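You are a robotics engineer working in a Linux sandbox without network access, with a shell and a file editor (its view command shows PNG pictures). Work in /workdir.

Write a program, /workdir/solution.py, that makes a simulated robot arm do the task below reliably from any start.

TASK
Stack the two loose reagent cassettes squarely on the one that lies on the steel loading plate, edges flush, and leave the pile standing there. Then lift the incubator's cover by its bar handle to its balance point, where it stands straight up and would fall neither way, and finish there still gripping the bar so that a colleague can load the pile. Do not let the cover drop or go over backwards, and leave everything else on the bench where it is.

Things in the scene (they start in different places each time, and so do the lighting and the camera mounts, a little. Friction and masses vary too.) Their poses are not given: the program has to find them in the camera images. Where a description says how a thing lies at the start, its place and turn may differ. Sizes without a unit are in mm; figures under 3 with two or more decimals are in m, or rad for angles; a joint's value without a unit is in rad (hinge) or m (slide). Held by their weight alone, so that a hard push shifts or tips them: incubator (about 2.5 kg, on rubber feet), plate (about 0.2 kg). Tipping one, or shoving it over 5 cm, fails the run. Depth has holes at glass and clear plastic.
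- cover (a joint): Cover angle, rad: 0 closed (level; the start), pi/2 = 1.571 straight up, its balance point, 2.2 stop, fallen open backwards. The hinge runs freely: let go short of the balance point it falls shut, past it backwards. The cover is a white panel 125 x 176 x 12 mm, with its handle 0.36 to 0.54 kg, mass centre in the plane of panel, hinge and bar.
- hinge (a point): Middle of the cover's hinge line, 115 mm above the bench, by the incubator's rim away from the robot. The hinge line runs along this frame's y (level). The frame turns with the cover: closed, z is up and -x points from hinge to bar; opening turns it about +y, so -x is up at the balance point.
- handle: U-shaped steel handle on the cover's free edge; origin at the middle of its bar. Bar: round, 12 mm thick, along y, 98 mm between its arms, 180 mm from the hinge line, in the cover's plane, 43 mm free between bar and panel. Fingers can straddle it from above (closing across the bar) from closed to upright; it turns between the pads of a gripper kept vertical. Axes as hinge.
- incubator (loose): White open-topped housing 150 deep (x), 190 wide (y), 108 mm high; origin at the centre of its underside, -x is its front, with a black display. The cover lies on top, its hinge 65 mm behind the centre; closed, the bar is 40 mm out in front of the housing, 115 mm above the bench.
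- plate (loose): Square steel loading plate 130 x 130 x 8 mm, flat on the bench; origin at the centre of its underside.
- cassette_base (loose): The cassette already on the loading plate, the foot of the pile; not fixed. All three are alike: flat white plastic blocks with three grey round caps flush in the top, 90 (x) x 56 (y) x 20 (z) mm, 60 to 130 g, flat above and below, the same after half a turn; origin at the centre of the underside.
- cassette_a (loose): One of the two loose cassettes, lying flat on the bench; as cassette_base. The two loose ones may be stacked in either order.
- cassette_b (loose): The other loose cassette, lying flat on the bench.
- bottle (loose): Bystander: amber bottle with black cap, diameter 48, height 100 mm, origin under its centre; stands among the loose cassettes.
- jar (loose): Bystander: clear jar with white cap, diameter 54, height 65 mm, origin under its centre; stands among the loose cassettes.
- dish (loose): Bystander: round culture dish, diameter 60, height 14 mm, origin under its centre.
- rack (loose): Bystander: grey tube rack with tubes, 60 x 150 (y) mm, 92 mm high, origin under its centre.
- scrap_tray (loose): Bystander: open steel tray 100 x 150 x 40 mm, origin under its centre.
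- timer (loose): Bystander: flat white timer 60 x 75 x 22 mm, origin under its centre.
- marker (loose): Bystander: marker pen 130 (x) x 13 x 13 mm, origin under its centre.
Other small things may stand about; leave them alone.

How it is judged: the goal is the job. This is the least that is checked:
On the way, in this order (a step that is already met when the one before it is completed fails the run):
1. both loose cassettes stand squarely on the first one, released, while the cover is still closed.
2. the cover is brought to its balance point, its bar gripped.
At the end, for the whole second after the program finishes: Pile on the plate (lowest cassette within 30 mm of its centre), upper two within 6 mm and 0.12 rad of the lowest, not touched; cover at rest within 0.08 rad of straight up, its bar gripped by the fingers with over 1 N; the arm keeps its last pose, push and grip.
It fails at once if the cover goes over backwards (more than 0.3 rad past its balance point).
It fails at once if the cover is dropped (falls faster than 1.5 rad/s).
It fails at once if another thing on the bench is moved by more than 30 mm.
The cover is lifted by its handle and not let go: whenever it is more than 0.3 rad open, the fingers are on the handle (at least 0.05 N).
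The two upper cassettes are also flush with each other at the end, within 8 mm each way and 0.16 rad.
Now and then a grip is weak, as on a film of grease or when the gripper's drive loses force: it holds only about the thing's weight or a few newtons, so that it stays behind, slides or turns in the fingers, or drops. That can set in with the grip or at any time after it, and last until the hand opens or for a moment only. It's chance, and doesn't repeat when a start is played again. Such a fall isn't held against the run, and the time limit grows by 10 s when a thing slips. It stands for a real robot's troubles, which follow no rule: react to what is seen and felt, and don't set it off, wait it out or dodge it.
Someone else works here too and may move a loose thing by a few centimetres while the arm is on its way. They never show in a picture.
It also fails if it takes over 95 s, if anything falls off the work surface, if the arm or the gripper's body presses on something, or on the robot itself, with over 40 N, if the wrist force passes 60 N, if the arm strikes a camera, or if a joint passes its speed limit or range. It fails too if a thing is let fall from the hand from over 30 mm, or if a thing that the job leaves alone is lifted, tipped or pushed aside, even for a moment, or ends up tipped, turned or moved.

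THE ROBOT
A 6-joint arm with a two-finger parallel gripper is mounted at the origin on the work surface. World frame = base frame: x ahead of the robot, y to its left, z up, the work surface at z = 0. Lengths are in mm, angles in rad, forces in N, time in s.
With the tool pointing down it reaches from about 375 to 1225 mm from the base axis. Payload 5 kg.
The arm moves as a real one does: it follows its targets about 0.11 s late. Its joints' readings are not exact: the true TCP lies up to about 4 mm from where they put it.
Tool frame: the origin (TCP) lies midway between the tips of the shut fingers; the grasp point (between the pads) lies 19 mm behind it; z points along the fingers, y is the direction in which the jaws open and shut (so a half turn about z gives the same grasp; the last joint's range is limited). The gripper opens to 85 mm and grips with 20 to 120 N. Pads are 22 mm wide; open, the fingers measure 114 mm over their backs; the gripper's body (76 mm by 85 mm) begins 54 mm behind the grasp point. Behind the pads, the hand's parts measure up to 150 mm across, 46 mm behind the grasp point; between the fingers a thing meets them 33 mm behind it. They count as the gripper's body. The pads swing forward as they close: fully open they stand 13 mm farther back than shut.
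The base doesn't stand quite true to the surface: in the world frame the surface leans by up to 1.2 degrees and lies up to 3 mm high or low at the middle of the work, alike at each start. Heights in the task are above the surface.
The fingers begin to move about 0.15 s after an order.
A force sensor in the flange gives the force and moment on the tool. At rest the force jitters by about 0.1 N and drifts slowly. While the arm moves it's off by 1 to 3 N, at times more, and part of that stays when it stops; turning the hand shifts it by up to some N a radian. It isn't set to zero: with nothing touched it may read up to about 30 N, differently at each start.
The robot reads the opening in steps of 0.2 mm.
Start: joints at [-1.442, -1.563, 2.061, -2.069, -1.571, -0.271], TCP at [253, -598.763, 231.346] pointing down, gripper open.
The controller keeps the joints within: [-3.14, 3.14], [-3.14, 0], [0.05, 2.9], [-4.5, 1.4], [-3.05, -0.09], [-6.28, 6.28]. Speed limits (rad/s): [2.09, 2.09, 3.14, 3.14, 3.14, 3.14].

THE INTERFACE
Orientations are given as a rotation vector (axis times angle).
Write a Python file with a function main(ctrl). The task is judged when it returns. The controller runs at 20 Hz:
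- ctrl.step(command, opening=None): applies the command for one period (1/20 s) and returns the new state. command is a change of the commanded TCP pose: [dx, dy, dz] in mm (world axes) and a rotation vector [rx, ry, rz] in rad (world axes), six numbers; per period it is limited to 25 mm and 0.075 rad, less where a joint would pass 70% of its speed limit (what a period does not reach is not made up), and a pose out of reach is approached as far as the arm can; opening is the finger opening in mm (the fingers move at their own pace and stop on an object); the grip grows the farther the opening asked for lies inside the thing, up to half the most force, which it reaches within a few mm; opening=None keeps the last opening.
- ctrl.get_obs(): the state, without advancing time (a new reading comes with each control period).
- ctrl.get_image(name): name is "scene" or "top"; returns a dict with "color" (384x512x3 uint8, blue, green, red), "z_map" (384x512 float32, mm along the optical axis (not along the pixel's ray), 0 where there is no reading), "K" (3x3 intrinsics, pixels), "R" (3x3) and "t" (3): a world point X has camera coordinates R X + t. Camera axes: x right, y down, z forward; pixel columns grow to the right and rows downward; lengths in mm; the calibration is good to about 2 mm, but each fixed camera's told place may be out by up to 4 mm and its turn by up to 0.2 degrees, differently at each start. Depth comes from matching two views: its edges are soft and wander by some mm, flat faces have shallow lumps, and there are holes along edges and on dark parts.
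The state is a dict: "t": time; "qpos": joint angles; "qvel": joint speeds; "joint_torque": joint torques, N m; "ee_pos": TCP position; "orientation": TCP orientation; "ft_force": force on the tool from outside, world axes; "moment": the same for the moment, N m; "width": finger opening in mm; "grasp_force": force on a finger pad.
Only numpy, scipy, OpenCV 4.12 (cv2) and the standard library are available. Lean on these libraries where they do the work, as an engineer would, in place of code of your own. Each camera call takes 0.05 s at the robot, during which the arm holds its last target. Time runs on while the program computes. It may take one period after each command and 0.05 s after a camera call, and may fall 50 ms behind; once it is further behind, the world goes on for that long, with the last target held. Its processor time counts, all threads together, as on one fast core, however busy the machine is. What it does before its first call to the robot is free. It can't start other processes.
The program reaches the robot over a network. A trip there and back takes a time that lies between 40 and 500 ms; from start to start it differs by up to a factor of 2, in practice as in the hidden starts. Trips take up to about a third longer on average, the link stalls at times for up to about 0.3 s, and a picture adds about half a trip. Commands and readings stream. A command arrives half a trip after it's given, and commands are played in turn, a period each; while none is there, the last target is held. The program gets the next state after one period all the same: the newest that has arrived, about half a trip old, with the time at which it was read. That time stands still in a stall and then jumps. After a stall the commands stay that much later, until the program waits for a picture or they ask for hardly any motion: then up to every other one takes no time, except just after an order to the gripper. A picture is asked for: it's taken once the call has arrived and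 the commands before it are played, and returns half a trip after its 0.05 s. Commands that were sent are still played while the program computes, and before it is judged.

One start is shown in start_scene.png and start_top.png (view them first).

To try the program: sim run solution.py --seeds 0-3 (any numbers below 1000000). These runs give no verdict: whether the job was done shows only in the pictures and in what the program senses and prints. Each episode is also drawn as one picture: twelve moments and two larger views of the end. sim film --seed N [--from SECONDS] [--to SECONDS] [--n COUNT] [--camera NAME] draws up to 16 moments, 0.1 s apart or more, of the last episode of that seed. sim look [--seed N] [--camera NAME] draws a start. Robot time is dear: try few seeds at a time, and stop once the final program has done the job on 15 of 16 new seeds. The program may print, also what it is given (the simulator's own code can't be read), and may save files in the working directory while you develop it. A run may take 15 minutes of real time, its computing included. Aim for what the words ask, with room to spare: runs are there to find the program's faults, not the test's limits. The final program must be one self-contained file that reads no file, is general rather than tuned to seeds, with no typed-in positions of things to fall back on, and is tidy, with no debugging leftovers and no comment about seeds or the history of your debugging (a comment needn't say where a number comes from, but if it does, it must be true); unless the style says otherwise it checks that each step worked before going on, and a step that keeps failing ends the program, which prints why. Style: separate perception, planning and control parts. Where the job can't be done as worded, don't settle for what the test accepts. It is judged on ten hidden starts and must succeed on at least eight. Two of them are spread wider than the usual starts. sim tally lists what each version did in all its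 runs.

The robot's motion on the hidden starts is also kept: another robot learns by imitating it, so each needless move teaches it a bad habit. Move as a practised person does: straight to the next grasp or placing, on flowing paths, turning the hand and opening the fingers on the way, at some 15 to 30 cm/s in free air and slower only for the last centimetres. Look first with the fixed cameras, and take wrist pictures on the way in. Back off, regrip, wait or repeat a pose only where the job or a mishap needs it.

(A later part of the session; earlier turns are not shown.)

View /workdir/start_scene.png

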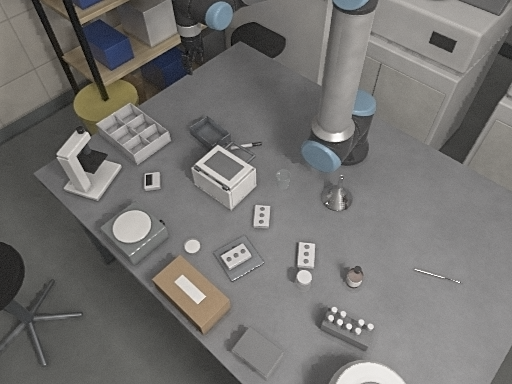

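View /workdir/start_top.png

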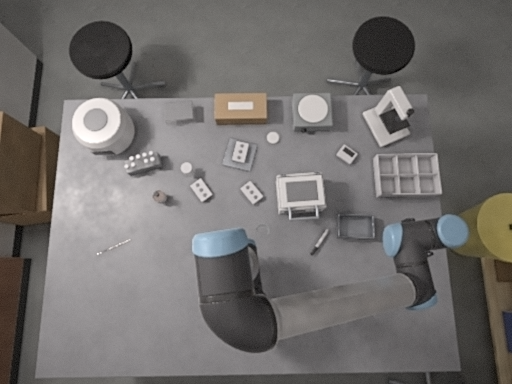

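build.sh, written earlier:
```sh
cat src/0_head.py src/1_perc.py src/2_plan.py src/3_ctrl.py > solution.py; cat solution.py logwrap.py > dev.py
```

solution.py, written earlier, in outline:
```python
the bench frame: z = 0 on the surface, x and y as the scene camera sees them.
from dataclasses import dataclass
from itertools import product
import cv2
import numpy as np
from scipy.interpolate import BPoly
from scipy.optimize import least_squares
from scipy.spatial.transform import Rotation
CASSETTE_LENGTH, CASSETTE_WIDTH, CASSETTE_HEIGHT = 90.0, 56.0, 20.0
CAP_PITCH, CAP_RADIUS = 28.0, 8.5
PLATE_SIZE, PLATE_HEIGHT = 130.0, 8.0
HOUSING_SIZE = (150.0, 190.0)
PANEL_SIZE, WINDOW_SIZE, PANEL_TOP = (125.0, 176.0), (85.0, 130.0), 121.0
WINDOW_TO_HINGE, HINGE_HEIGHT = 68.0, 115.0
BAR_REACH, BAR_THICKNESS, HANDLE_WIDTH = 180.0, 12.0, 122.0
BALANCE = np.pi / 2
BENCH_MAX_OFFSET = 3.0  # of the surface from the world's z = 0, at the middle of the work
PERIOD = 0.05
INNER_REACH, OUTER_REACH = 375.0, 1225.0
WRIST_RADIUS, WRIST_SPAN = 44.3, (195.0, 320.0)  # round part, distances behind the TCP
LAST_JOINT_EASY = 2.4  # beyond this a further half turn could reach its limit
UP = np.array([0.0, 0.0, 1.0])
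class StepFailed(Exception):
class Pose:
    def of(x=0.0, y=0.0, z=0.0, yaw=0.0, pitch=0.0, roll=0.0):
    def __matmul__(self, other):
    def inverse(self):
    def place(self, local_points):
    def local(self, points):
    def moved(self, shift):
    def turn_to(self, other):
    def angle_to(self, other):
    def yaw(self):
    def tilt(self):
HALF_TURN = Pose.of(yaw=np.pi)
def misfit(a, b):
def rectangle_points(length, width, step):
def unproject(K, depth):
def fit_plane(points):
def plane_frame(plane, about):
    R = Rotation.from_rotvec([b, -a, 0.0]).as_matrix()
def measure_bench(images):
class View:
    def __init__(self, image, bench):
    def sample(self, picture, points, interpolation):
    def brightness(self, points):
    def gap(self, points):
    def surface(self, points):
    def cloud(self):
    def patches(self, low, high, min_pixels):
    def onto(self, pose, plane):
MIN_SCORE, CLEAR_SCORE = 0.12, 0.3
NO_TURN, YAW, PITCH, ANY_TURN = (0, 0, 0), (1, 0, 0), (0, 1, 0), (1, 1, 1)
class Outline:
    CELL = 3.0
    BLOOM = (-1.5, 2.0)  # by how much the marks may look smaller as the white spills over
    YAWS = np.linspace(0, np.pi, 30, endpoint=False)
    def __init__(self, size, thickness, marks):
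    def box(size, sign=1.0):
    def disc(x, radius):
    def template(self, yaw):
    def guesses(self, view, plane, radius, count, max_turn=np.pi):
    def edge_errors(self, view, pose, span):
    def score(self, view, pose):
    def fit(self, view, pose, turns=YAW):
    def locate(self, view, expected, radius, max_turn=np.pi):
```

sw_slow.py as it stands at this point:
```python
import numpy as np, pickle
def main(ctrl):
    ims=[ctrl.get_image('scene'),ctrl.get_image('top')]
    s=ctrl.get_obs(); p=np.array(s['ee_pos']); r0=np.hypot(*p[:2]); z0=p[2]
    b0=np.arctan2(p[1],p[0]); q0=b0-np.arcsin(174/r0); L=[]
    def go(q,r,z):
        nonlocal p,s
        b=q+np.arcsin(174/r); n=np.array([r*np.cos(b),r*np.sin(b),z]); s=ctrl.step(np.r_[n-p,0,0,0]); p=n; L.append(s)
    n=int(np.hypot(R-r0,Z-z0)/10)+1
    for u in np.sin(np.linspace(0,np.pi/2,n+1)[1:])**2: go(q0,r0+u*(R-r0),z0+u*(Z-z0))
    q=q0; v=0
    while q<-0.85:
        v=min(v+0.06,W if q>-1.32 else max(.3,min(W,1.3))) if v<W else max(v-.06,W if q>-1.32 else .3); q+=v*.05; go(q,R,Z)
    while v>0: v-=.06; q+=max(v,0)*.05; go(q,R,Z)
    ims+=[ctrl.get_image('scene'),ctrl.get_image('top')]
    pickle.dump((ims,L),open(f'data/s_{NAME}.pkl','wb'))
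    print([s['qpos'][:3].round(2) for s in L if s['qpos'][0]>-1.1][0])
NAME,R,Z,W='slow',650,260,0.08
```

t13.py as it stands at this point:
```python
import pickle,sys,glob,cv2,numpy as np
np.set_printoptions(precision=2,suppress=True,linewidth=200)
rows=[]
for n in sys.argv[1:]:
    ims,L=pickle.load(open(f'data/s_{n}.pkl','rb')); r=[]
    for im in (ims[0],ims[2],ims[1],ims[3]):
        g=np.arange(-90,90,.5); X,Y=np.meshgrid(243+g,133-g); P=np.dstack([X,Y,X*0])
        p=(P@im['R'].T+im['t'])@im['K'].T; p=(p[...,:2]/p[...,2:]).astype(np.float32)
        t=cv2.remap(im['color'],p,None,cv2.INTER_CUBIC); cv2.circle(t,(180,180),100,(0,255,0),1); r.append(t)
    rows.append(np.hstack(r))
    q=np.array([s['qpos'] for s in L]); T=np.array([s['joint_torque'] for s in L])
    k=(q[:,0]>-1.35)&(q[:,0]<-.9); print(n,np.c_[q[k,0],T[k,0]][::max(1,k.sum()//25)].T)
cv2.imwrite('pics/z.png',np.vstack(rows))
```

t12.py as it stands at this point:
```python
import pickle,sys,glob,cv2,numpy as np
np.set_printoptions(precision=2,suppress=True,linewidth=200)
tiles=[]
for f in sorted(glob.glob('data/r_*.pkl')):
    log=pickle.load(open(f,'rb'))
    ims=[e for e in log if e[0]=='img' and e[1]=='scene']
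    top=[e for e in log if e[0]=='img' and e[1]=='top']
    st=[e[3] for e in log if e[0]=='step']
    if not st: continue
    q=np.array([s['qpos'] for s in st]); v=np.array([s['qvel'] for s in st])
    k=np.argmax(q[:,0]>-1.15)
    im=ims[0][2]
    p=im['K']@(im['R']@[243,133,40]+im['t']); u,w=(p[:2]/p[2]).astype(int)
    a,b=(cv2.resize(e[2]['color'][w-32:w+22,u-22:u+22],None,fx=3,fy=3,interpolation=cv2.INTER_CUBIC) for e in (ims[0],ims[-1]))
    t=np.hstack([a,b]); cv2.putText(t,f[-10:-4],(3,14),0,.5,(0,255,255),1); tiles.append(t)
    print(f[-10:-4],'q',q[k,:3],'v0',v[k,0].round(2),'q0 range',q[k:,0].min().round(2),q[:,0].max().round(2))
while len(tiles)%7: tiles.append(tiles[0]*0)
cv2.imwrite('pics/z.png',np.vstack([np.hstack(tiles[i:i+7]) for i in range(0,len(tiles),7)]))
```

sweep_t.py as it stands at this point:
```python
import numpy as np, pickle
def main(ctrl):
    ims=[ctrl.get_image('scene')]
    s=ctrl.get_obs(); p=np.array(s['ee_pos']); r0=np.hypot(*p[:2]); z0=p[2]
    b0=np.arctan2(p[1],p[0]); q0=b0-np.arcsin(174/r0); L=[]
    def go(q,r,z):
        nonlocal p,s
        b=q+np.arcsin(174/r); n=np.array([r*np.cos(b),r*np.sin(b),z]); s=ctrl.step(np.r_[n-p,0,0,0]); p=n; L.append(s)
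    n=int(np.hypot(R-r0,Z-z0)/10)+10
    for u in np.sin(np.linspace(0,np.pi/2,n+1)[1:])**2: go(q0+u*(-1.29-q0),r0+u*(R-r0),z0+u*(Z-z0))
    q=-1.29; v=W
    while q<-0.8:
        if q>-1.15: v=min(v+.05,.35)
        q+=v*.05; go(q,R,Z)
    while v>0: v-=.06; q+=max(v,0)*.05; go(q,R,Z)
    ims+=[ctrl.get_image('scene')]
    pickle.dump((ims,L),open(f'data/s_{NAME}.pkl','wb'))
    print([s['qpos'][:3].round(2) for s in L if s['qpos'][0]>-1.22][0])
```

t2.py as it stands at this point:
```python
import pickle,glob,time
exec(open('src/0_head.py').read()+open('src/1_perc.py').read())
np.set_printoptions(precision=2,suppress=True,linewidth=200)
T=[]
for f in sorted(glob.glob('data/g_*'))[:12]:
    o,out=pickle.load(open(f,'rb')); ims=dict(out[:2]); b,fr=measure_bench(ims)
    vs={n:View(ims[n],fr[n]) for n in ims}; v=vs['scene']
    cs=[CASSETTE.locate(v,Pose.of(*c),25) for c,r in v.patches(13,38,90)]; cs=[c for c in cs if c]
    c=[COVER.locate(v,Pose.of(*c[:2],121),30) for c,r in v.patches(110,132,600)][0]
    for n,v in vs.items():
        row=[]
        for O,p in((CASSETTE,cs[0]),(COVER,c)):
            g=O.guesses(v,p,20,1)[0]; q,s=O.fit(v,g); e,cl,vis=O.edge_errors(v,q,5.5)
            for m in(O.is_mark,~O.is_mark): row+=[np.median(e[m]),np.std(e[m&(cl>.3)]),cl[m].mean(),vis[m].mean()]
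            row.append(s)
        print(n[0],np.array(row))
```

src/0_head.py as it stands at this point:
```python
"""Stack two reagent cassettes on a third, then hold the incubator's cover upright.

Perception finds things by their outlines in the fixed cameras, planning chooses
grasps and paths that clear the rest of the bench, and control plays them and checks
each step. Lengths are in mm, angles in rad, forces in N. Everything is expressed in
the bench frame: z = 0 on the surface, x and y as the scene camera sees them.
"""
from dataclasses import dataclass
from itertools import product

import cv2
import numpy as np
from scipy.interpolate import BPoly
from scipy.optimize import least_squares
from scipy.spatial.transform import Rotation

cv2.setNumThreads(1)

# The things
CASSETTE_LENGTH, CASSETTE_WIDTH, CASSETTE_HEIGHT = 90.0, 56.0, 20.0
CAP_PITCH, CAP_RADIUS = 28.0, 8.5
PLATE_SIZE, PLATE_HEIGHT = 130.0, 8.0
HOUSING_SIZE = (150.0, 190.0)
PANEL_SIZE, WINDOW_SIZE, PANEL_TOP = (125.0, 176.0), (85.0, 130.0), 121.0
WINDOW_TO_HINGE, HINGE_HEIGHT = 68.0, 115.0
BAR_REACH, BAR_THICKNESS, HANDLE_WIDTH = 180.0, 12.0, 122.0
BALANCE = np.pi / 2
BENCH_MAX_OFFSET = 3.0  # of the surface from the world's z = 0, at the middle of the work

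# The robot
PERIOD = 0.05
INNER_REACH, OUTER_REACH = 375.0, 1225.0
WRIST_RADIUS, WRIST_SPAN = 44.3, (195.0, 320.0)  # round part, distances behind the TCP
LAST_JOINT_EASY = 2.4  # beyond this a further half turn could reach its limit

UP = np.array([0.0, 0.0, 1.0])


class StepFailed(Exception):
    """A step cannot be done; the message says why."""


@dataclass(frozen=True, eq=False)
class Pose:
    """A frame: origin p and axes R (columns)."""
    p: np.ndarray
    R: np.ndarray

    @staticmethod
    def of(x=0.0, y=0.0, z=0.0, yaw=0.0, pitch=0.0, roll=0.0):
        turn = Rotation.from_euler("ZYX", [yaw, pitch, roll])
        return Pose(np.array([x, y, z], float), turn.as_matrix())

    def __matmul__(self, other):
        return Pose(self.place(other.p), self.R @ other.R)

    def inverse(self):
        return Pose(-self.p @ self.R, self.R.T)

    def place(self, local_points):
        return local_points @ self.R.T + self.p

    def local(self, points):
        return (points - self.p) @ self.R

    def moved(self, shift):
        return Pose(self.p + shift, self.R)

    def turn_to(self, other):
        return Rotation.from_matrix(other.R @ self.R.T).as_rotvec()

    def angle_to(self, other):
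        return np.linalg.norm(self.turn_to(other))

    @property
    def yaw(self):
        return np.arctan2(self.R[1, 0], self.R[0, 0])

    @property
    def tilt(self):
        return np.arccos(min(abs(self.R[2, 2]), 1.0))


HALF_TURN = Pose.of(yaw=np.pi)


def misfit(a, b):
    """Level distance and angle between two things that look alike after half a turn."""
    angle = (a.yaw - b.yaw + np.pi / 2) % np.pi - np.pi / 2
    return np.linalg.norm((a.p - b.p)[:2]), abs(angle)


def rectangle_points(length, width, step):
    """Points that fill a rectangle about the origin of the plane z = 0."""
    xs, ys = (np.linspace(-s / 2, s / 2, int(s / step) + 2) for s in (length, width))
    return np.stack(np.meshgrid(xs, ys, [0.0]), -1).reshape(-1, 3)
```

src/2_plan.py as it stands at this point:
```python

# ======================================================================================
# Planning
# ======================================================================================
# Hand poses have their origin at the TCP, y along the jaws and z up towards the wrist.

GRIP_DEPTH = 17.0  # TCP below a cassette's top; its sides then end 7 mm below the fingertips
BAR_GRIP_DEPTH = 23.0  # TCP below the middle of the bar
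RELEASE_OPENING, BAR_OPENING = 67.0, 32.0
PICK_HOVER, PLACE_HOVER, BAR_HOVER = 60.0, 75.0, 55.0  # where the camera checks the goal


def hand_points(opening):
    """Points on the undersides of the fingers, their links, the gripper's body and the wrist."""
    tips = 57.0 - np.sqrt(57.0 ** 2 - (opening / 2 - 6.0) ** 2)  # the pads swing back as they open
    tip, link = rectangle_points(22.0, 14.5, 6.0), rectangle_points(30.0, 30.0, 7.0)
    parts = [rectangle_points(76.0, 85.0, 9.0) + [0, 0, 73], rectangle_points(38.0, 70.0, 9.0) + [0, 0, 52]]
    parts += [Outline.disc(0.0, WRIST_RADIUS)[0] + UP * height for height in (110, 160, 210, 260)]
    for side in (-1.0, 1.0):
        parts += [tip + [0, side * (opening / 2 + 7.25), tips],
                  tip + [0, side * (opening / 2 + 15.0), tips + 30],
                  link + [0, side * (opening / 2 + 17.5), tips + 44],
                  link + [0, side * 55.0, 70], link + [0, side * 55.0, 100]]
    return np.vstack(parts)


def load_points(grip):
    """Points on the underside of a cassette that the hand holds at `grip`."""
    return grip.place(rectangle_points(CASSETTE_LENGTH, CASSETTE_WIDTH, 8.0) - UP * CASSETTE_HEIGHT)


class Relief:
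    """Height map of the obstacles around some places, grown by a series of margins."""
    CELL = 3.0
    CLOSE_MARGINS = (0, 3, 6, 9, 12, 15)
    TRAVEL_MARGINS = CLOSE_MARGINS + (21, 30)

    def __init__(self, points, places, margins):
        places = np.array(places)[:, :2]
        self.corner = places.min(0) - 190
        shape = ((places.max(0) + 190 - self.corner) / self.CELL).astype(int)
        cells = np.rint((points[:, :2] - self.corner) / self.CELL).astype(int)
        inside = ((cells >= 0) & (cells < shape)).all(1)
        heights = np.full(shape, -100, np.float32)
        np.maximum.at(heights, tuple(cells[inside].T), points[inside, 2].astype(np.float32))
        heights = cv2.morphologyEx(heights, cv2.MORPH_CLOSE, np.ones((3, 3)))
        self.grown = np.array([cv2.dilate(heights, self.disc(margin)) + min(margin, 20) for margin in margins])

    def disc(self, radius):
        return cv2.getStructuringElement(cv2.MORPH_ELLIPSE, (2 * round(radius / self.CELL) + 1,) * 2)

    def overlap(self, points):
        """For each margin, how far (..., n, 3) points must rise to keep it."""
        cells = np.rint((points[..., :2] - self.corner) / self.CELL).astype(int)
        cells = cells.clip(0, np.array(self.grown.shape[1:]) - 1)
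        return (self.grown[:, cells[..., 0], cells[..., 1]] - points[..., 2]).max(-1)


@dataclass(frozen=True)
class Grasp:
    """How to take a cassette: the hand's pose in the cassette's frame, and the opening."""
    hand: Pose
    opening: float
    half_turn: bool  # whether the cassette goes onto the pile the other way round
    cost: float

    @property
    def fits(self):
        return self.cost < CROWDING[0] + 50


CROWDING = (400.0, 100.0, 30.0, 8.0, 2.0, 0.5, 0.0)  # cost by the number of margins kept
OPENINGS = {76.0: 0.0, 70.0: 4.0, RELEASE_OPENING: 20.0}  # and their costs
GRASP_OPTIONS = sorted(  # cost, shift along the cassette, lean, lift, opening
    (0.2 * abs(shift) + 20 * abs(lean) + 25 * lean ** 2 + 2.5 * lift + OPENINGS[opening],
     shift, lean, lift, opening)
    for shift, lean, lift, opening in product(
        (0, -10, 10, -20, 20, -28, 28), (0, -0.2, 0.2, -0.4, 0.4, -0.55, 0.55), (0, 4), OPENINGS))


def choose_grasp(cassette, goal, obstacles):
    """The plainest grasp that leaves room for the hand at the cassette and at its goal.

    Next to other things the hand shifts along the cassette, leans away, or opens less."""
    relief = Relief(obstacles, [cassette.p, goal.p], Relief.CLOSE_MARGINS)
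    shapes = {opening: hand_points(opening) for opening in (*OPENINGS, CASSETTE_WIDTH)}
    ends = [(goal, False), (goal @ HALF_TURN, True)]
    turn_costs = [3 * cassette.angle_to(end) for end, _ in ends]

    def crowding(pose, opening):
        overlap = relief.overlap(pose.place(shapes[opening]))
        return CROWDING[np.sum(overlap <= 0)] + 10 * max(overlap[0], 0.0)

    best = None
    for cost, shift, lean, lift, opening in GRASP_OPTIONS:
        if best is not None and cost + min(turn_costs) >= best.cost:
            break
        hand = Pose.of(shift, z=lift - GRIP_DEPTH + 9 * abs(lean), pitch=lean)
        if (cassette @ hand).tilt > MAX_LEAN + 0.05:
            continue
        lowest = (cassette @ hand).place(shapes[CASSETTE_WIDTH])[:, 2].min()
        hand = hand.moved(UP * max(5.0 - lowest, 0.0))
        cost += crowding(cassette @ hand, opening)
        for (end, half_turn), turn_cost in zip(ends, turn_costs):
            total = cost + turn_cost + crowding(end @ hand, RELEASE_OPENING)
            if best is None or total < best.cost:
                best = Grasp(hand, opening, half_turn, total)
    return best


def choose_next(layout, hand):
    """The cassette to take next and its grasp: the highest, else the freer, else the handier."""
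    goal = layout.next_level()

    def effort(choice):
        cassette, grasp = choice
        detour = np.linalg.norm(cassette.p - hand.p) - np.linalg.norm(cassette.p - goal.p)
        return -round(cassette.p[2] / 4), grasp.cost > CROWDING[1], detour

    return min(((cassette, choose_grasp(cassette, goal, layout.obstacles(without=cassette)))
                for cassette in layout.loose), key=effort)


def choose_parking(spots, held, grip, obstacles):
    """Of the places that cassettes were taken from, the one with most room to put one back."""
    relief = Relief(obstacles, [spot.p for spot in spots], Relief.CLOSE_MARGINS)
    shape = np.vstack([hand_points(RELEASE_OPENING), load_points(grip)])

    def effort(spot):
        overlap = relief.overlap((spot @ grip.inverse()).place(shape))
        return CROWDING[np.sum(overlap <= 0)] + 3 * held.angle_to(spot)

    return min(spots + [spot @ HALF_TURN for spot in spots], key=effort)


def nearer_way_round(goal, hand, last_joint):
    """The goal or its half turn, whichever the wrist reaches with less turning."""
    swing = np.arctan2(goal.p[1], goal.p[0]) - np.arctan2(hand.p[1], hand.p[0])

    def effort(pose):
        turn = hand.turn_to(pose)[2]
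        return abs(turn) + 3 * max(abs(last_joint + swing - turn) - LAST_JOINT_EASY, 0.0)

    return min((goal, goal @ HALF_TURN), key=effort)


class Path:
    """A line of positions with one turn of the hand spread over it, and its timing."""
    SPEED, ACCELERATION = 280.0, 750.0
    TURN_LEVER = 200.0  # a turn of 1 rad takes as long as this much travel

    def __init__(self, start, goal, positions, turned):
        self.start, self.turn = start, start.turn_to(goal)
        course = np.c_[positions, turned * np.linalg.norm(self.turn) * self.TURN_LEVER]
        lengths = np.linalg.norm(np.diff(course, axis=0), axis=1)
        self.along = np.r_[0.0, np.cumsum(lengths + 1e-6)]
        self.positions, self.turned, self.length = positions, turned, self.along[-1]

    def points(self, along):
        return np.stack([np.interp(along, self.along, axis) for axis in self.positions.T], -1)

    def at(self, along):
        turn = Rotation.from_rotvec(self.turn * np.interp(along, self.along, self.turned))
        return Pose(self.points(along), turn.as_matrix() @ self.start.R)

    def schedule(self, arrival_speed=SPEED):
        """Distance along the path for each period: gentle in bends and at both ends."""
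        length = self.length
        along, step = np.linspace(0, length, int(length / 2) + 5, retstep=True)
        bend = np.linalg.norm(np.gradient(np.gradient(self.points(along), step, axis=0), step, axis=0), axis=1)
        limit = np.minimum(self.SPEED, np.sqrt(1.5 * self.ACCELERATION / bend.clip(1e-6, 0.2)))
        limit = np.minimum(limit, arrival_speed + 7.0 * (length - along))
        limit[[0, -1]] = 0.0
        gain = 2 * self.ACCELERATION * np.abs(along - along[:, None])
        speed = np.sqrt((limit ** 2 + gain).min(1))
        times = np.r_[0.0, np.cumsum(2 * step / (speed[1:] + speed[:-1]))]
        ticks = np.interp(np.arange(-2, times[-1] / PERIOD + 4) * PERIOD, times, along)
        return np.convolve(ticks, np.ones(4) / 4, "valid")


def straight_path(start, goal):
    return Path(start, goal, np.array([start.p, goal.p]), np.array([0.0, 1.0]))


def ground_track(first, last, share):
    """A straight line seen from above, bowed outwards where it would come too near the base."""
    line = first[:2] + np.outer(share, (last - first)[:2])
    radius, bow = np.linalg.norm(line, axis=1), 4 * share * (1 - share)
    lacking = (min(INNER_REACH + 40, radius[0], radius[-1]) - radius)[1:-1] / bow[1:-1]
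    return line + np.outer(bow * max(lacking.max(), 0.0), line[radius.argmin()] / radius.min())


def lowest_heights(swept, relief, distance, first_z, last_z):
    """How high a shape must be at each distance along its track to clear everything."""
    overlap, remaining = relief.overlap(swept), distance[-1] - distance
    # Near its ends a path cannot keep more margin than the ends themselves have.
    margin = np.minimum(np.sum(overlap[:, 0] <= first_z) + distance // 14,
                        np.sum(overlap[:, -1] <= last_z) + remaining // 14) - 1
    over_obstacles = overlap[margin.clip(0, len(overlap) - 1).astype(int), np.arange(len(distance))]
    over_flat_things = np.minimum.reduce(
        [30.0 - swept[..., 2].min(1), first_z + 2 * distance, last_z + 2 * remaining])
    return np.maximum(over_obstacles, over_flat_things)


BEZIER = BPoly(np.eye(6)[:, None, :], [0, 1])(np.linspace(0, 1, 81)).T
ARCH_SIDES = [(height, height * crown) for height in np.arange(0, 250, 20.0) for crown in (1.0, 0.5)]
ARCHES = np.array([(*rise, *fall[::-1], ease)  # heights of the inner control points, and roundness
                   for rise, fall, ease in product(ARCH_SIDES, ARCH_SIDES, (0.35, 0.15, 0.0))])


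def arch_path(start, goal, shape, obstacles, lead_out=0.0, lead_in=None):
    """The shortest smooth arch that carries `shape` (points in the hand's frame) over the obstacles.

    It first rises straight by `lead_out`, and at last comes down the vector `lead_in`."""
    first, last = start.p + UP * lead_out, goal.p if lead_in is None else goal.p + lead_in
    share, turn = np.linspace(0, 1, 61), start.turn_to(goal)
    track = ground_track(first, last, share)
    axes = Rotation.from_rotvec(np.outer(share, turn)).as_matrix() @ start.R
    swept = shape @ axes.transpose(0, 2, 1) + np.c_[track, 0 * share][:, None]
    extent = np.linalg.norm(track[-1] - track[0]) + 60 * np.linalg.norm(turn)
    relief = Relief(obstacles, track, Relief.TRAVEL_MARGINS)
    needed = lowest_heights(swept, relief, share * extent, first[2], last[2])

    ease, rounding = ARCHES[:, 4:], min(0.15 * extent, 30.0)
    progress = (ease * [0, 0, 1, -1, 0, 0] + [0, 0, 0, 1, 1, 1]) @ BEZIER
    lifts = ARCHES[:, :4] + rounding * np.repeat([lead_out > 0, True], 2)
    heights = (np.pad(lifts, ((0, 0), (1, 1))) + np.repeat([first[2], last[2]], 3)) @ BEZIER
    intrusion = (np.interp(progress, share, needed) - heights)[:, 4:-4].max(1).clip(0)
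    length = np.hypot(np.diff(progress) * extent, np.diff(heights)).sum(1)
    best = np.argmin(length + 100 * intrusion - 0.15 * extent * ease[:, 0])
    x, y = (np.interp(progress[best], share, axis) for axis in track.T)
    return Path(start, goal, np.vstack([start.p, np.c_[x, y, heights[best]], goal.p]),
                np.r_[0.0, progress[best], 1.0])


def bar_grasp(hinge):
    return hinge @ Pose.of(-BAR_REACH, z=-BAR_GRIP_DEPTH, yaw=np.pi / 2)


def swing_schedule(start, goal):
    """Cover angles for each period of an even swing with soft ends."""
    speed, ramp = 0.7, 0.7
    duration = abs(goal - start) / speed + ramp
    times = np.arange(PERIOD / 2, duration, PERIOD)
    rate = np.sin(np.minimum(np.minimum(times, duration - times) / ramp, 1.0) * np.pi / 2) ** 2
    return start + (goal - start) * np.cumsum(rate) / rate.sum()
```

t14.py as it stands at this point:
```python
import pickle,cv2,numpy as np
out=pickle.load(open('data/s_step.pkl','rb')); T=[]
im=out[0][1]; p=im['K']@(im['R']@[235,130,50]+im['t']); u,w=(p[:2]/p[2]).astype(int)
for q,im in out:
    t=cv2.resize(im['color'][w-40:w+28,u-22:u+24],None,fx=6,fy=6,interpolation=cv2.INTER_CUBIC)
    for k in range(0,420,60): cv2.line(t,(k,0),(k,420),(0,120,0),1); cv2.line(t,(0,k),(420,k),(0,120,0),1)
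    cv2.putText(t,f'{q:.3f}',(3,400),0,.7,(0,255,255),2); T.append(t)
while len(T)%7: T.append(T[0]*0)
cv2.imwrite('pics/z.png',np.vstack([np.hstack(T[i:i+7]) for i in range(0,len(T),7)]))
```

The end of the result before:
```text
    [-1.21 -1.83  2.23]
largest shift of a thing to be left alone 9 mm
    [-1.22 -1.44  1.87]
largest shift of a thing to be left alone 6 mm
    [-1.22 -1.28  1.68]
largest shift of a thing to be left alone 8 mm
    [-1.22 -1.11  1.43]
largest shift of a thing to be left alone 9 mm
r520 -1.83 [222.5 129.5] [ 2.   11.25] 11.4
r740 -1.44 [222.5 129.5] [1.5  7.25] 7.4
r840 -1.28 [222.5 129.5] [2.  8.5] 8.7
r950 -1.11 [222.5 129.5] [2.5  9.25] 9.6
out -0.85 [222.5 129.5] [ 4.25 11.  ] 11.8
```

```bash
cd /workdir && cat > step_t.py <<'E'
import numpy as np, pickle
def main(ctrl):
    s=ctrl.get_obs(); p=np.array(s['ee_pos']); r0=np.hypot(*p[:2]); z0=p[2]
    q0=np.arctan2(p[1],p[0])-np.arcsin(174/r0); out=[]
    def go(q,r,z=260):
        nonlocal p,s
        b=q+np.arcsin(174/r); n=np.array([r*np.cos(b),r*np.sin(b),z]); s=ctrl.step(np.r_[n-p,0,0,0]); p=n
    def pic():
        im=ctrl.get_image('scene'); out.append((ctrl.get_obs()['qpos'][:2],{k:im[k] for k in('color','K','R','t')}))
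    R=lambda q: np.interp(q,QS,RS)
    pic()
    for u in np.sin(np.linspace(0,np.pi/2,12+int(abs(R(-1.28)-r0)/11)))**2: go(q0+u*(-1.28-q0),r0+u*(R(-1.28)-r0),z0+u*(260-z0))
    q=-1.28
    for _ in range(17):
        pic()
        for _ in range(6): q+=.03/6; go(q,R(q))
    pic()
    pickle.dump(out,open(f'data/s_{NAME}.pkl','wb'))
E
cat > t16.py <<'E'
import pickle,sys,cv2,numpy as np
np.set_printoptions(precision=2,suppress=True,linewidth=200)
out=pickle.load(open(f'data/s_{sys.argv[1]}.pkl','rb')); T=[]
def rect(im):
    g=np.arange(-80,80,.5); X,Y=np.meshgrid(232+g,130-g); W=np.dstack([X,Y,X*0+5])
    p=(W@im['R'].T+im['t'])@im['K'].T; p=(p[...,:2]/p[...,2:]).astype(np.float32)
    G=np.log(cv2.cvtColor(cv2.remap(im['color'],p,None,cv2.INTER_CUBIC),6).astype(np.float32)+5); return cv2.GaussianBlur(G,(0,0),2)-cv2.GaussianBlur(G,(0,0),8)
a=rect(out[0][1])
for q,im in out:
    m=cv2.matchTemplate(rect(im),a[35:-35,120:-30],cv2.TM_CCOEFF_NORMED); r,c=np.unravel_index(m.argmax(),m.shape)
    print(q,(c-120)/2,-(r-35)/2,m.max().round(2))
E
st(){ (cat step_t.py; echo "NAME,QS,RS='$1',$2,$3") > sw_$1.py; sim run sw_$1.py --seeds 10 | head -1; sim tally sw_$1.py | tail -1 | sed 's/.*largest/largest/'; python3 t16.py $1; }
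st s1000 "[-2,0]" "[1000,1000]"; python3 t16.py step
```

```text
seed 10: ran (12.83 s)
largest shift of a thing to be left alone 10 mm
[-1.44 -1.56] 0.0 0.0 1.0
[-1.28 -1.03] 0.0 0.0 0.93
[-1.25 -1.03] 0.0 0.0 0.94
[-1.22 -1.03] 0.0 0.0 0.93
[-1.19 -1.03] 1.0 3.0 0.7
[-1.16 -1.03] 1.5 4.5 0.74
[-1.13 -1.03] 1.0 5.0 0.74
[-1.1  -1.03] 1.5 5.5 0.75
[-1.07 -1.03] 1.5 5.5 0.73
[-1.04 -1.03] 2.5 6.0 0.69
[-1.01 -1.03] 3.5 6.5 0.69
[-0.98 -1.03] 3.5 7.0 0.68
[-0.95 -1.03] 3.5 7.5 0.69
[-0.92 -1.03] 4.5 8.0 0.76
[-0.89 -1.03] 4.5 8.0 0.76
[-0.86 -1.03] 4.5 8.0 0.78
[-0.83 -1.03] 4.5 8.0 0.78
[-0.8  -1.03] 4.5 8.0 0.77
[-0.77 -1.03] 4.5 8.0 0.77
-1.4419985624792964 0.0 0.0 1.0
-1.2707606707255101 0.0 0.0 0.94
-1.2515435992387336 0.0 0.0 0.94
-1.232062788220825 0.0 0.5 0.76
-1.2118075983470122 1.5 3.5 0.73
-1.1918093597462134 1.0 5.0 0.77
-1.172425484370139 1.0 5.5 0.8
-1.1524151077855496 1.0 5.5 0.81
-1.1312351870744028 1.5 5.5 0.78
-1.1109573893908418 1.5 5.5 0.77
-1.0905589113353207 1.5 5.5 0.77
-1.0717938699810707 1.5 5.5 0.78
-1.0527940270568823 1.5 5.5 0.77
-1.0314971671183994 1.5 5.5 0.75
-1.0116855772567739 1.5 5.5 0.75
-0.9917952311220963 1.5 5.5 0.76
-0.9724193562174153 1.5 5.5 0.75
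-0.9520832998010753 1.5 5.5 0.75
-0.9321429016355626 1.5 5.5 0.74
```

```bash
cd /workdir && mk(){ (cat sweep_t.py | sed 's/if q>-1.15: v=min(v+.05,.35)/if q>-1.15: v=min(v+.05,.43)/'; echo "NAME,R,Z,W='$1',$2,$3,$4") > sw_$1.py; sim run sw_$1.py --seeds 10 | grep '\['; sim tally sw_$1.py | tail -1 | sed 's/.*largest/largest/'; }
mk u40 660 240 0.40; mk u20 660 240 0.2
cat > t17.py <<'E'
import pickle,sys,glob,cv2,numpy as np
def rect(im):
    g=np.arange(-80,80,.5); X,Y=np.meshgrid(232+g,130-g); W=np.dstack([X,Y,X*0+5])
    p=(W@im['R'].T+im['t'])@im['K'].T; p=(p[...,:2]/p[...,2:]).astype(np.float32)
    G=np.log(cv2.cvtColor(cv2.remap(im['color'],p,None,cv2.INTER_CUBIC),6).astype(np.float32)+5); return cv2.GaussianBlur(G,(0,0),2)-cv2.GaussianBlur(G,(0,0),8)
for n in sys.argv[1:]:
    ims,L=pickle.load(open(f'data/s_{n}.pkl','rb'))
    m=cv2.matchTemplate(rect(ims[-1]),rect(ims[0])[35:-35,120:-30],cv2.TM_CCOEFF_NORMED); r,c=np.unravel_index(m.argmax(),m.shape)
    print(n,(c-120)/2,-(r-35)/2,m.max().round(2))
E
python3 t17.py u40 u20 r740 r520
cat > t18.py <<'E'
import pickle,glob,numpy as np
from solution import *
np.set_printoptions(precision=2,suppress=True,linewidth=200)
for f in sorted(glob.glob('data/r_*.pkl')):
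    log=pickle.load(open(f,'rb')); ims={}
    for e in log:
        if e[0]=='img': ims.setdefault(e[1],e[2]); st=e[3]
        if len(ims)==2: break
    try: L=Layout(ims,hand_in_world(st))
    except StepFailed as e: print(f,e); continue
    P=L.clutter; r=np.hypot(P[:,0],P[:,1]); k=(r<330)&(r>130)&(P[:,2]>60)
    Q=P[k]; b=np.arctan2(Q[:,1],Q[:,0])
    print(f[-10:-4],k.sum(),[ (round(e,1),h) for h,e in zip(*np.histogram(b,np.arange(-3.2,3.2,.2))) if h])
E
python3 t18.py | sed 's/np.float64//g;s/np.int64//g'
```

```text
    [-1.21 -1.55  2.03]
largest shift of a thing to be left alone 6 mm
    [-1.21 -1.55  2.03]
largest shift of a thing to be left alone 6 mm
u40 2.0 5.5 0.74
u20 2.0 5.5 0.74
r740 2.5 5.5 0.67
r520 3.0 8.0 0.67
401334 13 [((-0.2), (13))]
370009 13 [((-0.2), (13))]
370182 82 [((-0.2), (29)), ((0.4), (53))]
472498 89 [((-0.2), (26)), ((0.4), (63))]
472500 64 [((0.4), (64))]
472565 63 [((-0.2), (12)), ((0.4), (51))]
472597 88 [((-0.2), (35)), ((0.4), (53))]
919415 38 [((0.4), (38))]
919467 69 [((-0.2), (26)), ((0.4), (43))]
919655 6 [((-0.2), (6))]
919818 93 [((-0.2), (31)), ((0.4), (62))]
506984 135 [((-0.6), (20)), ((-0.4), (20)), ((-0.2), (43)), ((0.4), (52))]
507026 58 [((-0.2), (18)), ((0.4), (40))]
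507397 101 [((-0.4), (17)), ((-0.2), (28)), ((0.4), (56))]
507509 62 [((-0.2), (14)), ((0.4), (48))]
596922 77 [((-0.4), (2)), ((-0.2), (21)), ((0.4), (54))]
597026 63 [((0.4), (63))]
732303 61 [((-2.8), (4)), ((-0.2), (14)), ((0.4), (43))]
732369 103 [((-0.4), (1)), ((-0.2), (47)), ((0.4), (55))]
732457 61 [((-0.2), (18)), ((0.4), (43))]
732562 63 [((0.4), (63))]
862656 1 [((0.2), (1))]
862985 103 [((-0.2), (57)), ((0.4), (46))]
044500 60 [((-0.4), (8)), ((-0.2), (6)), ((0.4), (46))]
044796 119 [((-0.4), (5)), ((-0.2), (45)), ((0.4), (69))]
136492 119 [((-0.4), (5)), ((-0.2), (45)), ((0.4), (69))]
```

```bash
cd /workdir && python3 - <<'E'
import re
def sub(f,a,b):
    s=open(f).read(); assert s.count(a)==1,(f,a); open(f,'w').write(s.replace(a,b))
sub('src/0_head.py','''LAST_JOINT_EASY''','''SHOULDER_REACH, SHOULDER_BEARING = 285.0, 1.3  # its housing juts out to the left of the hand
UPRIGHT_REACH = 650.0  # of the hand when the upper arm stands upright
LAST_JOINT_EASY''')
sub('src/2_plan.py','''def ground_track(first, last, share):
    """A straight line seen from above, bowed outwards where it would come too near the base."""
    line = first[:2] + np.outer(share, (last - first)[:2])
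    radius, bow = np.linalg.norm(line, axis=1), 4 * share * (1 - share)
    lacking = (min(INNER_REACH + 40, radius[0], radius[-1]) - radius)[1:-1] / bow[1:-1]
    return line + np.outer(bow * max(lacking.max(), 0.0), line[radius.argmin()] / radius.min())
''','''def steering_point(first, last, obstacles):
    """The point that a move bends towards, seen from above; midway for a straight one.

    The shoulder's housing cannot dodge a tall thing near the base, but it juts out least
    with the upper arm upright, so the hand swings past such a thing at that reach."""
    x, y, z = obstacles.T
    bearings = np.arctan2(y, x)[(np.hypot(x, y) < SHOULDER_REACH) & (z > 50)] - SHOULDER_BEARING
    low, high = sorted(np.arctan2(end[1], end[0]) for end in (first, last))
    passed = bearings[(bearings > low + 0.2) & (bearings < high - 0.2)]
    if len(passed) < 15:
        return (first + last)[:2] / 2
    return Pose.of(yaw=np.median(passed)).R[:2, 0] * 1.13 * UPRIGHT_REACH


def ground_track(first, last, share, obstacles):
    """A move seen from above: straight, unless the shoulder or the arm's inner reach forbid it."""
    corners = np.array([first[:2], steering_point(first, last, obstacles), last[:2]])
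    line = BPoly(corners[:, None], [0, 1])(share)
    along = np.r_[0.0, np.cumsum(np.linalg.norm(np.diff(line, axis=0), axis=1) + 1e-6)]
    line = np.stack([np.interp(share * along[-1], along, axis) for axis in line.T], -1)
    radius, bow = np.linalg.norm(line, axis=1), 4 * share * (1 - share)
    lacking = (min(INNER_REACH + 40, radius[0], radius[-1]) - radius)[1:-1] / bow[1:-1]
    return line + np.outer(bow * max(lacking.max(), 0.0), line[radius.argmin()] / radius.min())
''')
sub('src/2_plan.py','track = ground_track(first, last, share)','track = ground_track(first, last, share, obstacles)')
sub('src/2_plan.py','''@dataclass(frozen=True)
class Grasp:''','''CROWDING = (400.0, 100.0, 30.0, 8.0, 2.0, 0.5, 0.0)  # cost by the number of margins kept


@dataclass(frozen=True)
class Grasp:''')
sub('src/2_plan.py','''CROWDING = (400.0, 100.0, 30.0, 8.0, 2.0, 0.5, 0.0)  # cost by the number of margins kept
OPENINGS''','OPENINGS')
E
sh build.sh; cat > t19.py <<'E'
import pickle,glob,numpy as np,time,cv2
from solution import *
np.set_printoptions(precision=0,suppress=True,linewidth=200)
img=np.full((1100,1500,3),255,np.uint8)
for f in sorted(glob.glob('data/r_*.pkl')):
    log=pickle.load(open(f,'rb')); ims={}
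    for e in log:
        if e[0]=='img': ims.setdefault(e[1],e[2]); st=e[3]
        if len(ims)==2: break
    L=Layout(ims,hand_in_world(st)); h=L.bench.inverse()@hand_in_world(st)
    c,g=choose_next(L,h); goal=nearer_way_round((c@g.hand).moved(UP*60),h,st['qpos'][5])
    p=arch_path(h,goal,hand_points(85),L.obstacles()); P=p.positions; r=np.hypot(P[:,0],P[:,1]); q=np.arctan2(P[:,1],P[:,0])-np.arcsin(174/r)
    print(f[-10:-4],np.interp([-1.23,-1.18,-1.06,-.9],q,r),np.interp([-1.2],q,P[:,2]),'len',round(np.linalg.norm(np.diff(P,axis=0),axis=1).sum()),round(np.linalg.norm(P[-1]-P[0])),len(p.schedule())*.05)
    S=p.points(p.schedule())
    for s in S: cv2.circle(img,(int(s[0]),int(450-s[1])),1,(0,0,200),-1); cv2.circle(img,(int(1100+s[2]),int(450-s[1])),1,(200,0,0),-1)
cv2.imwrite('pics/z.png',img)
E
python3 t19.py
```

View /workdir/pics/z.png

```text
401334 [590. 580. 563. 551.] [210.] len 905 800 3.9000000000000004
370009 [590. 580. 563. 551.] [210.] len 905 800 3.9000000000000004
370182 [648. 640. 616. 579.] [220.] len 792 704 3.45
472498 [625. 608. 564. 511.] [216.] len 1150 1088 4.8500000000000005
472500 [642. 633. 605. 567.] [207.] len 867 818 3.6500000000000004
472565 [632. 617. 571. 509.] [209.] len 950 883 4.0
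472597 [646. 638. 608. 560.] [207.] len 729 669 3.1500000000000004
919415 [647. 637. 603. 550.] [221.] len 736 651 3.25
919467 [642. 633. 605. 566.] [216.] len 869 801 3.7
919655 [596. 587. 571. 559.] [208.] len 917 813 3.85
919818 [630. 617. 582. 541.] [216.] len 1167 1114 4.800000000000001
506984 [630. 614. 566. 505.] [220.] len 1085 998 4.45
507026 [640. 628. 588. 529.] [213.] len 975 889 4.25
507397 [631. 617. 575. 521.] [213.] len 1013 950 4.3500000000000005
507509 [648. 641. 613. 568.] [207.] len 706 645 3.1500000000000004
596922 [638. 629. 603. 571.] [214.] len 1020 973 4.25
597026 [648. 640. 613. 568.] [216.] len 735 649 3.35
732303 [649. 642. 622. 591.] [221.] len 814 728 3.5500000000000003
732369 [639. 629. 599. 560.] [213.] len 948 892 4.1000000000000005
732457 [644. 636. 612. 576.] [220.] len 858 784 3.75
732562 [648. 640. 613. 568.] [216.] len 735 649 3.35
862656 [511. 493. 461. 439.] [175.] len 617 613 3.0
862985 [637. 624. 583. 527.] [211.] len 880 806 3.75
044500 [638. 626. 588. 533.] [214.] len 860 789 3.7
044796 [642. 631. 595. 538.] [208.] len 768 702 3.3000000000000003
136492 [642. 631. 595. 538.] [208.] len 768 702 3.3000000000000003
```

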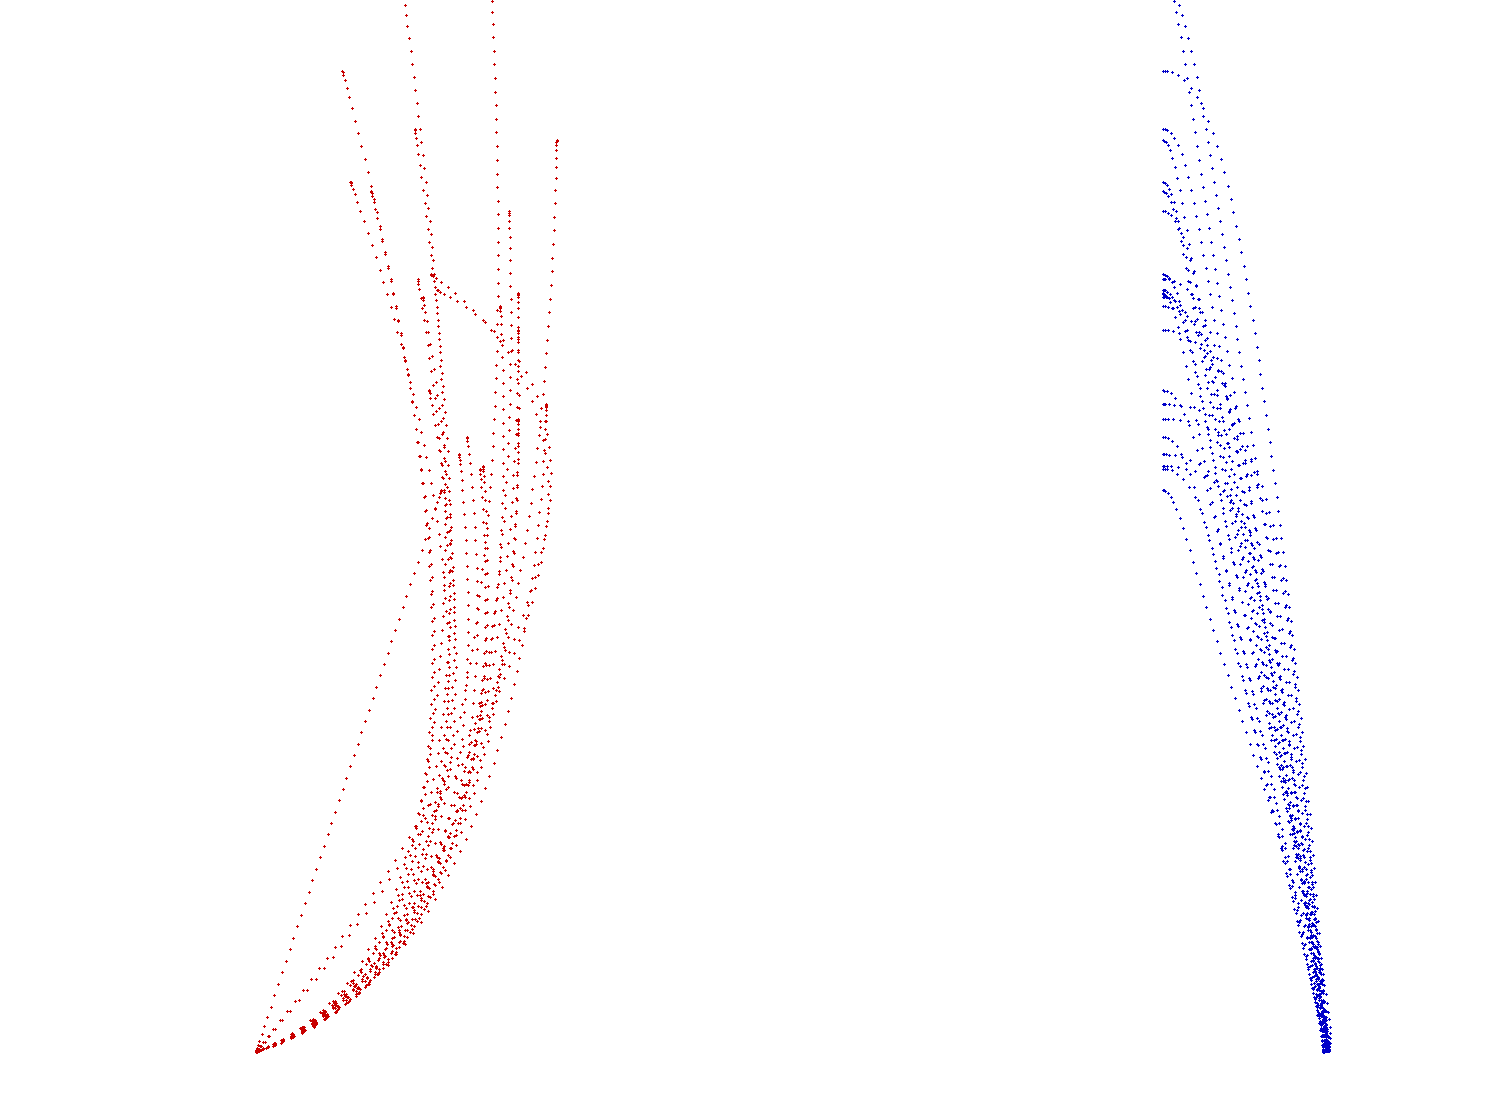

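```bash
cd /workdir && cat > t20.py <<'E'
import pickle,glob,numpy as np,time,cv2
from solution import *
np.set_printoptions(precision=0,suppress=True,linewidth=200)
for f in ['401334','919655']:
    log=pickle.load(open(glob.glob(f'data/r_*{f}.pkl')[0],'rb')); ims={}
    for e in log:
        if e[0]=='img': ims.setdefault(e[1],e[2]); st=e[3]
        if len(ims)==2: break
    L=Layout(ims,hand_in_world(st)); h=L.bench.inverse()@hand_in_world(st)
    c,g=choose_next(L,h); goal=nearer_way_round((c@g.hand).moved(UP*60),h,st['qpos'][5])
    print(goal.p, steering_point(h.p,goal.p,L.obstacles()))
    print(ground_track(h.p,goal.p,np.linspace(0,1,61),L.obstacles())[::5].T)
    p=arch_path(h,goal,hand_points(85),L.obstacles()); print(p.positions[::5].T, p.positions[-4:])
E
python3 t20.py
```

```text
[438. 160.  63.] [734.   5.]
[[ 256.  301.  345.  387.  427.  464.  497.  525.  544.  551.  537.  497.  438.]
 [-602. -543. -483. -423. -360. -296. -230. -162.  -91.  -17.   55.  117.  160.]]
[[ 256.  261.  278.  304.  337.  375.  414.  454.  490.  521.  543.  551.  541.  514.  480.  452.  438.]
 [-602. -596. -574. -540. -495. -441. -381. -315. -245. -171.  -97.  -23.   44.   97.  132.  152.  160.]
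 [ 229.  229.  227.  223.  217.  207.  194.  179.  163.  147.  131.  116.  102.   91.   82.   73.   65.]] [[439. 159.  67.]
 [438. 160.  65.]
 [438. 160.  63.]
 [438. 160.  63.]]
[431. 175.  63.] [733. -38.]
[[ 257.  305.  351.  394.  435.  473.  505.  531.  546.  547.  527.  487.  431.]
 [-602. -544. -485. -424. -361. -296. -228. -158.  -84.  -10.   63.  125.  175.]]
[[ 257.  262.  280.  307.  342.  381.  422.  462.  498.  527.  545.  547.  532.  503.  470.  444.  432.]
 [-602. -596. -575. -541. -496. -442. -381. -315. -243. -168.  -91.  -16.   52.  105.  143.  166.  175.]
 [ 225.  225.  224.  220.  213.  204.  191.  177.  161.  145.  130.  115.  102.   91.   81.   73.   65.]] [[433. 174.  67.]
 [432. 175.  65.]
 [431. 175.  63.]
 [431. 175.  63.]]
```

```bash
cd /workdir && python3 - <<'E'
def sub(f,a,b):
    s=open(f).read(); assert s.count(a)==1,(f,a); open(f,'w').write(s.replace(a,b))
sub('src/0_head.py','''SHOULDER_REACH, SHOULDER_BEARING = 285.0, 1.3  # its housing juts out to the left of the hand
''','''SHOULDER_SWEEP = (150.0, 285.0)  # the ring round the base that the shoulder's housing passes over
SHOULDER_BEARING = 1.3  # how far to the left of the hand that housing points
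''')
sub('src/2_plan.py','''    bearings = np.arctan2(y, x)[(np.hypot(x, y) < SHOULDER_REACH) & (z > 50)] - SHOULDER_BEARING
''','''    in_sweep = (np.digitize(np.hypot(x, y), SHOULDER_SWEEP) == 1) & (z > 50)
    bearings = np.arctan2(y, x)[in_sweep] - SHOULDER_BEARING
''')
E
sh build.sh; python3 t19.py
```

View /workdir/pics/z.png

```text
401334 [520. 500. 463. 433.] [196.] len 806 800 3.6
370009 [520. 500. 463. 433.] [196.] len 806 800 3.6
370182 [648. 640. 614. 577.] [220.] len 791 704 3.45
472498 [623. 605. 558. 503.] [216.] len 1147 1088 4.8500000000000005
472500 [642. 631. 601. 562.] [207.] len 865 818 3.6500000000000004
472565 [633. 617. 568. 506.] [209.] len 951 883 4.0
472597 [646. 637. 607. 559.] [207.] len 729 669 3.1500000000000004
919415 [646. 635. 599. 545.] [221.] len 734 651 3.25
919467 [642. 632. 602. 561.] [216.] len 868 801 3.7
919655 [525. 505. 467. 436.] [195.] len 821 813 3.5
919818 [628. 613. 576. 532.] [216.] len 1164 1114 4.800000000000001
506984 [630. 613. 564. 503.] [220.] len 1085 998 4.45
507026 [641. 628. 586. 526.] [213.] len 975 889 4.25
507397 [629. 612. 565. 510.] [212.] len 1009 950 4.3500000000000005
507509 [648. 641. 613. 568.] [207.] len 706 645 3.1500000000000004
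596922 [638. 628. 600. 566.] [214.] len 1019 973 4.25
597026 [648. 640. 613. 567.] [216.] len 734 649 3.35
732303 [649. 642. 621. 589.] [221.] len 813 728 3.5500000000000003
732369 [638. 626. 594. 553.] [213.] len 945 892 4.1000000000000005
732457 [644. 635. 607. 568.] [220.] len 856 784 3.75
732562 [648. 640. 613. 567.] [216.] len 734 649 3.35
862656 [511. 493. 461. 439.] [175.] len 617 613 3.0
862985 [635. 620. 575. 517.] [211.] len 877 806 3.75
044500 [637. 623. 580. 523.] [212.] len 855 789 3.7
044796 [642. 631. 594. 537.] [208.] len 767 702 3.3000000000000003
136492 [642. 631. 594. 537.] [208.] len 767 702 3.3000000000000003
```

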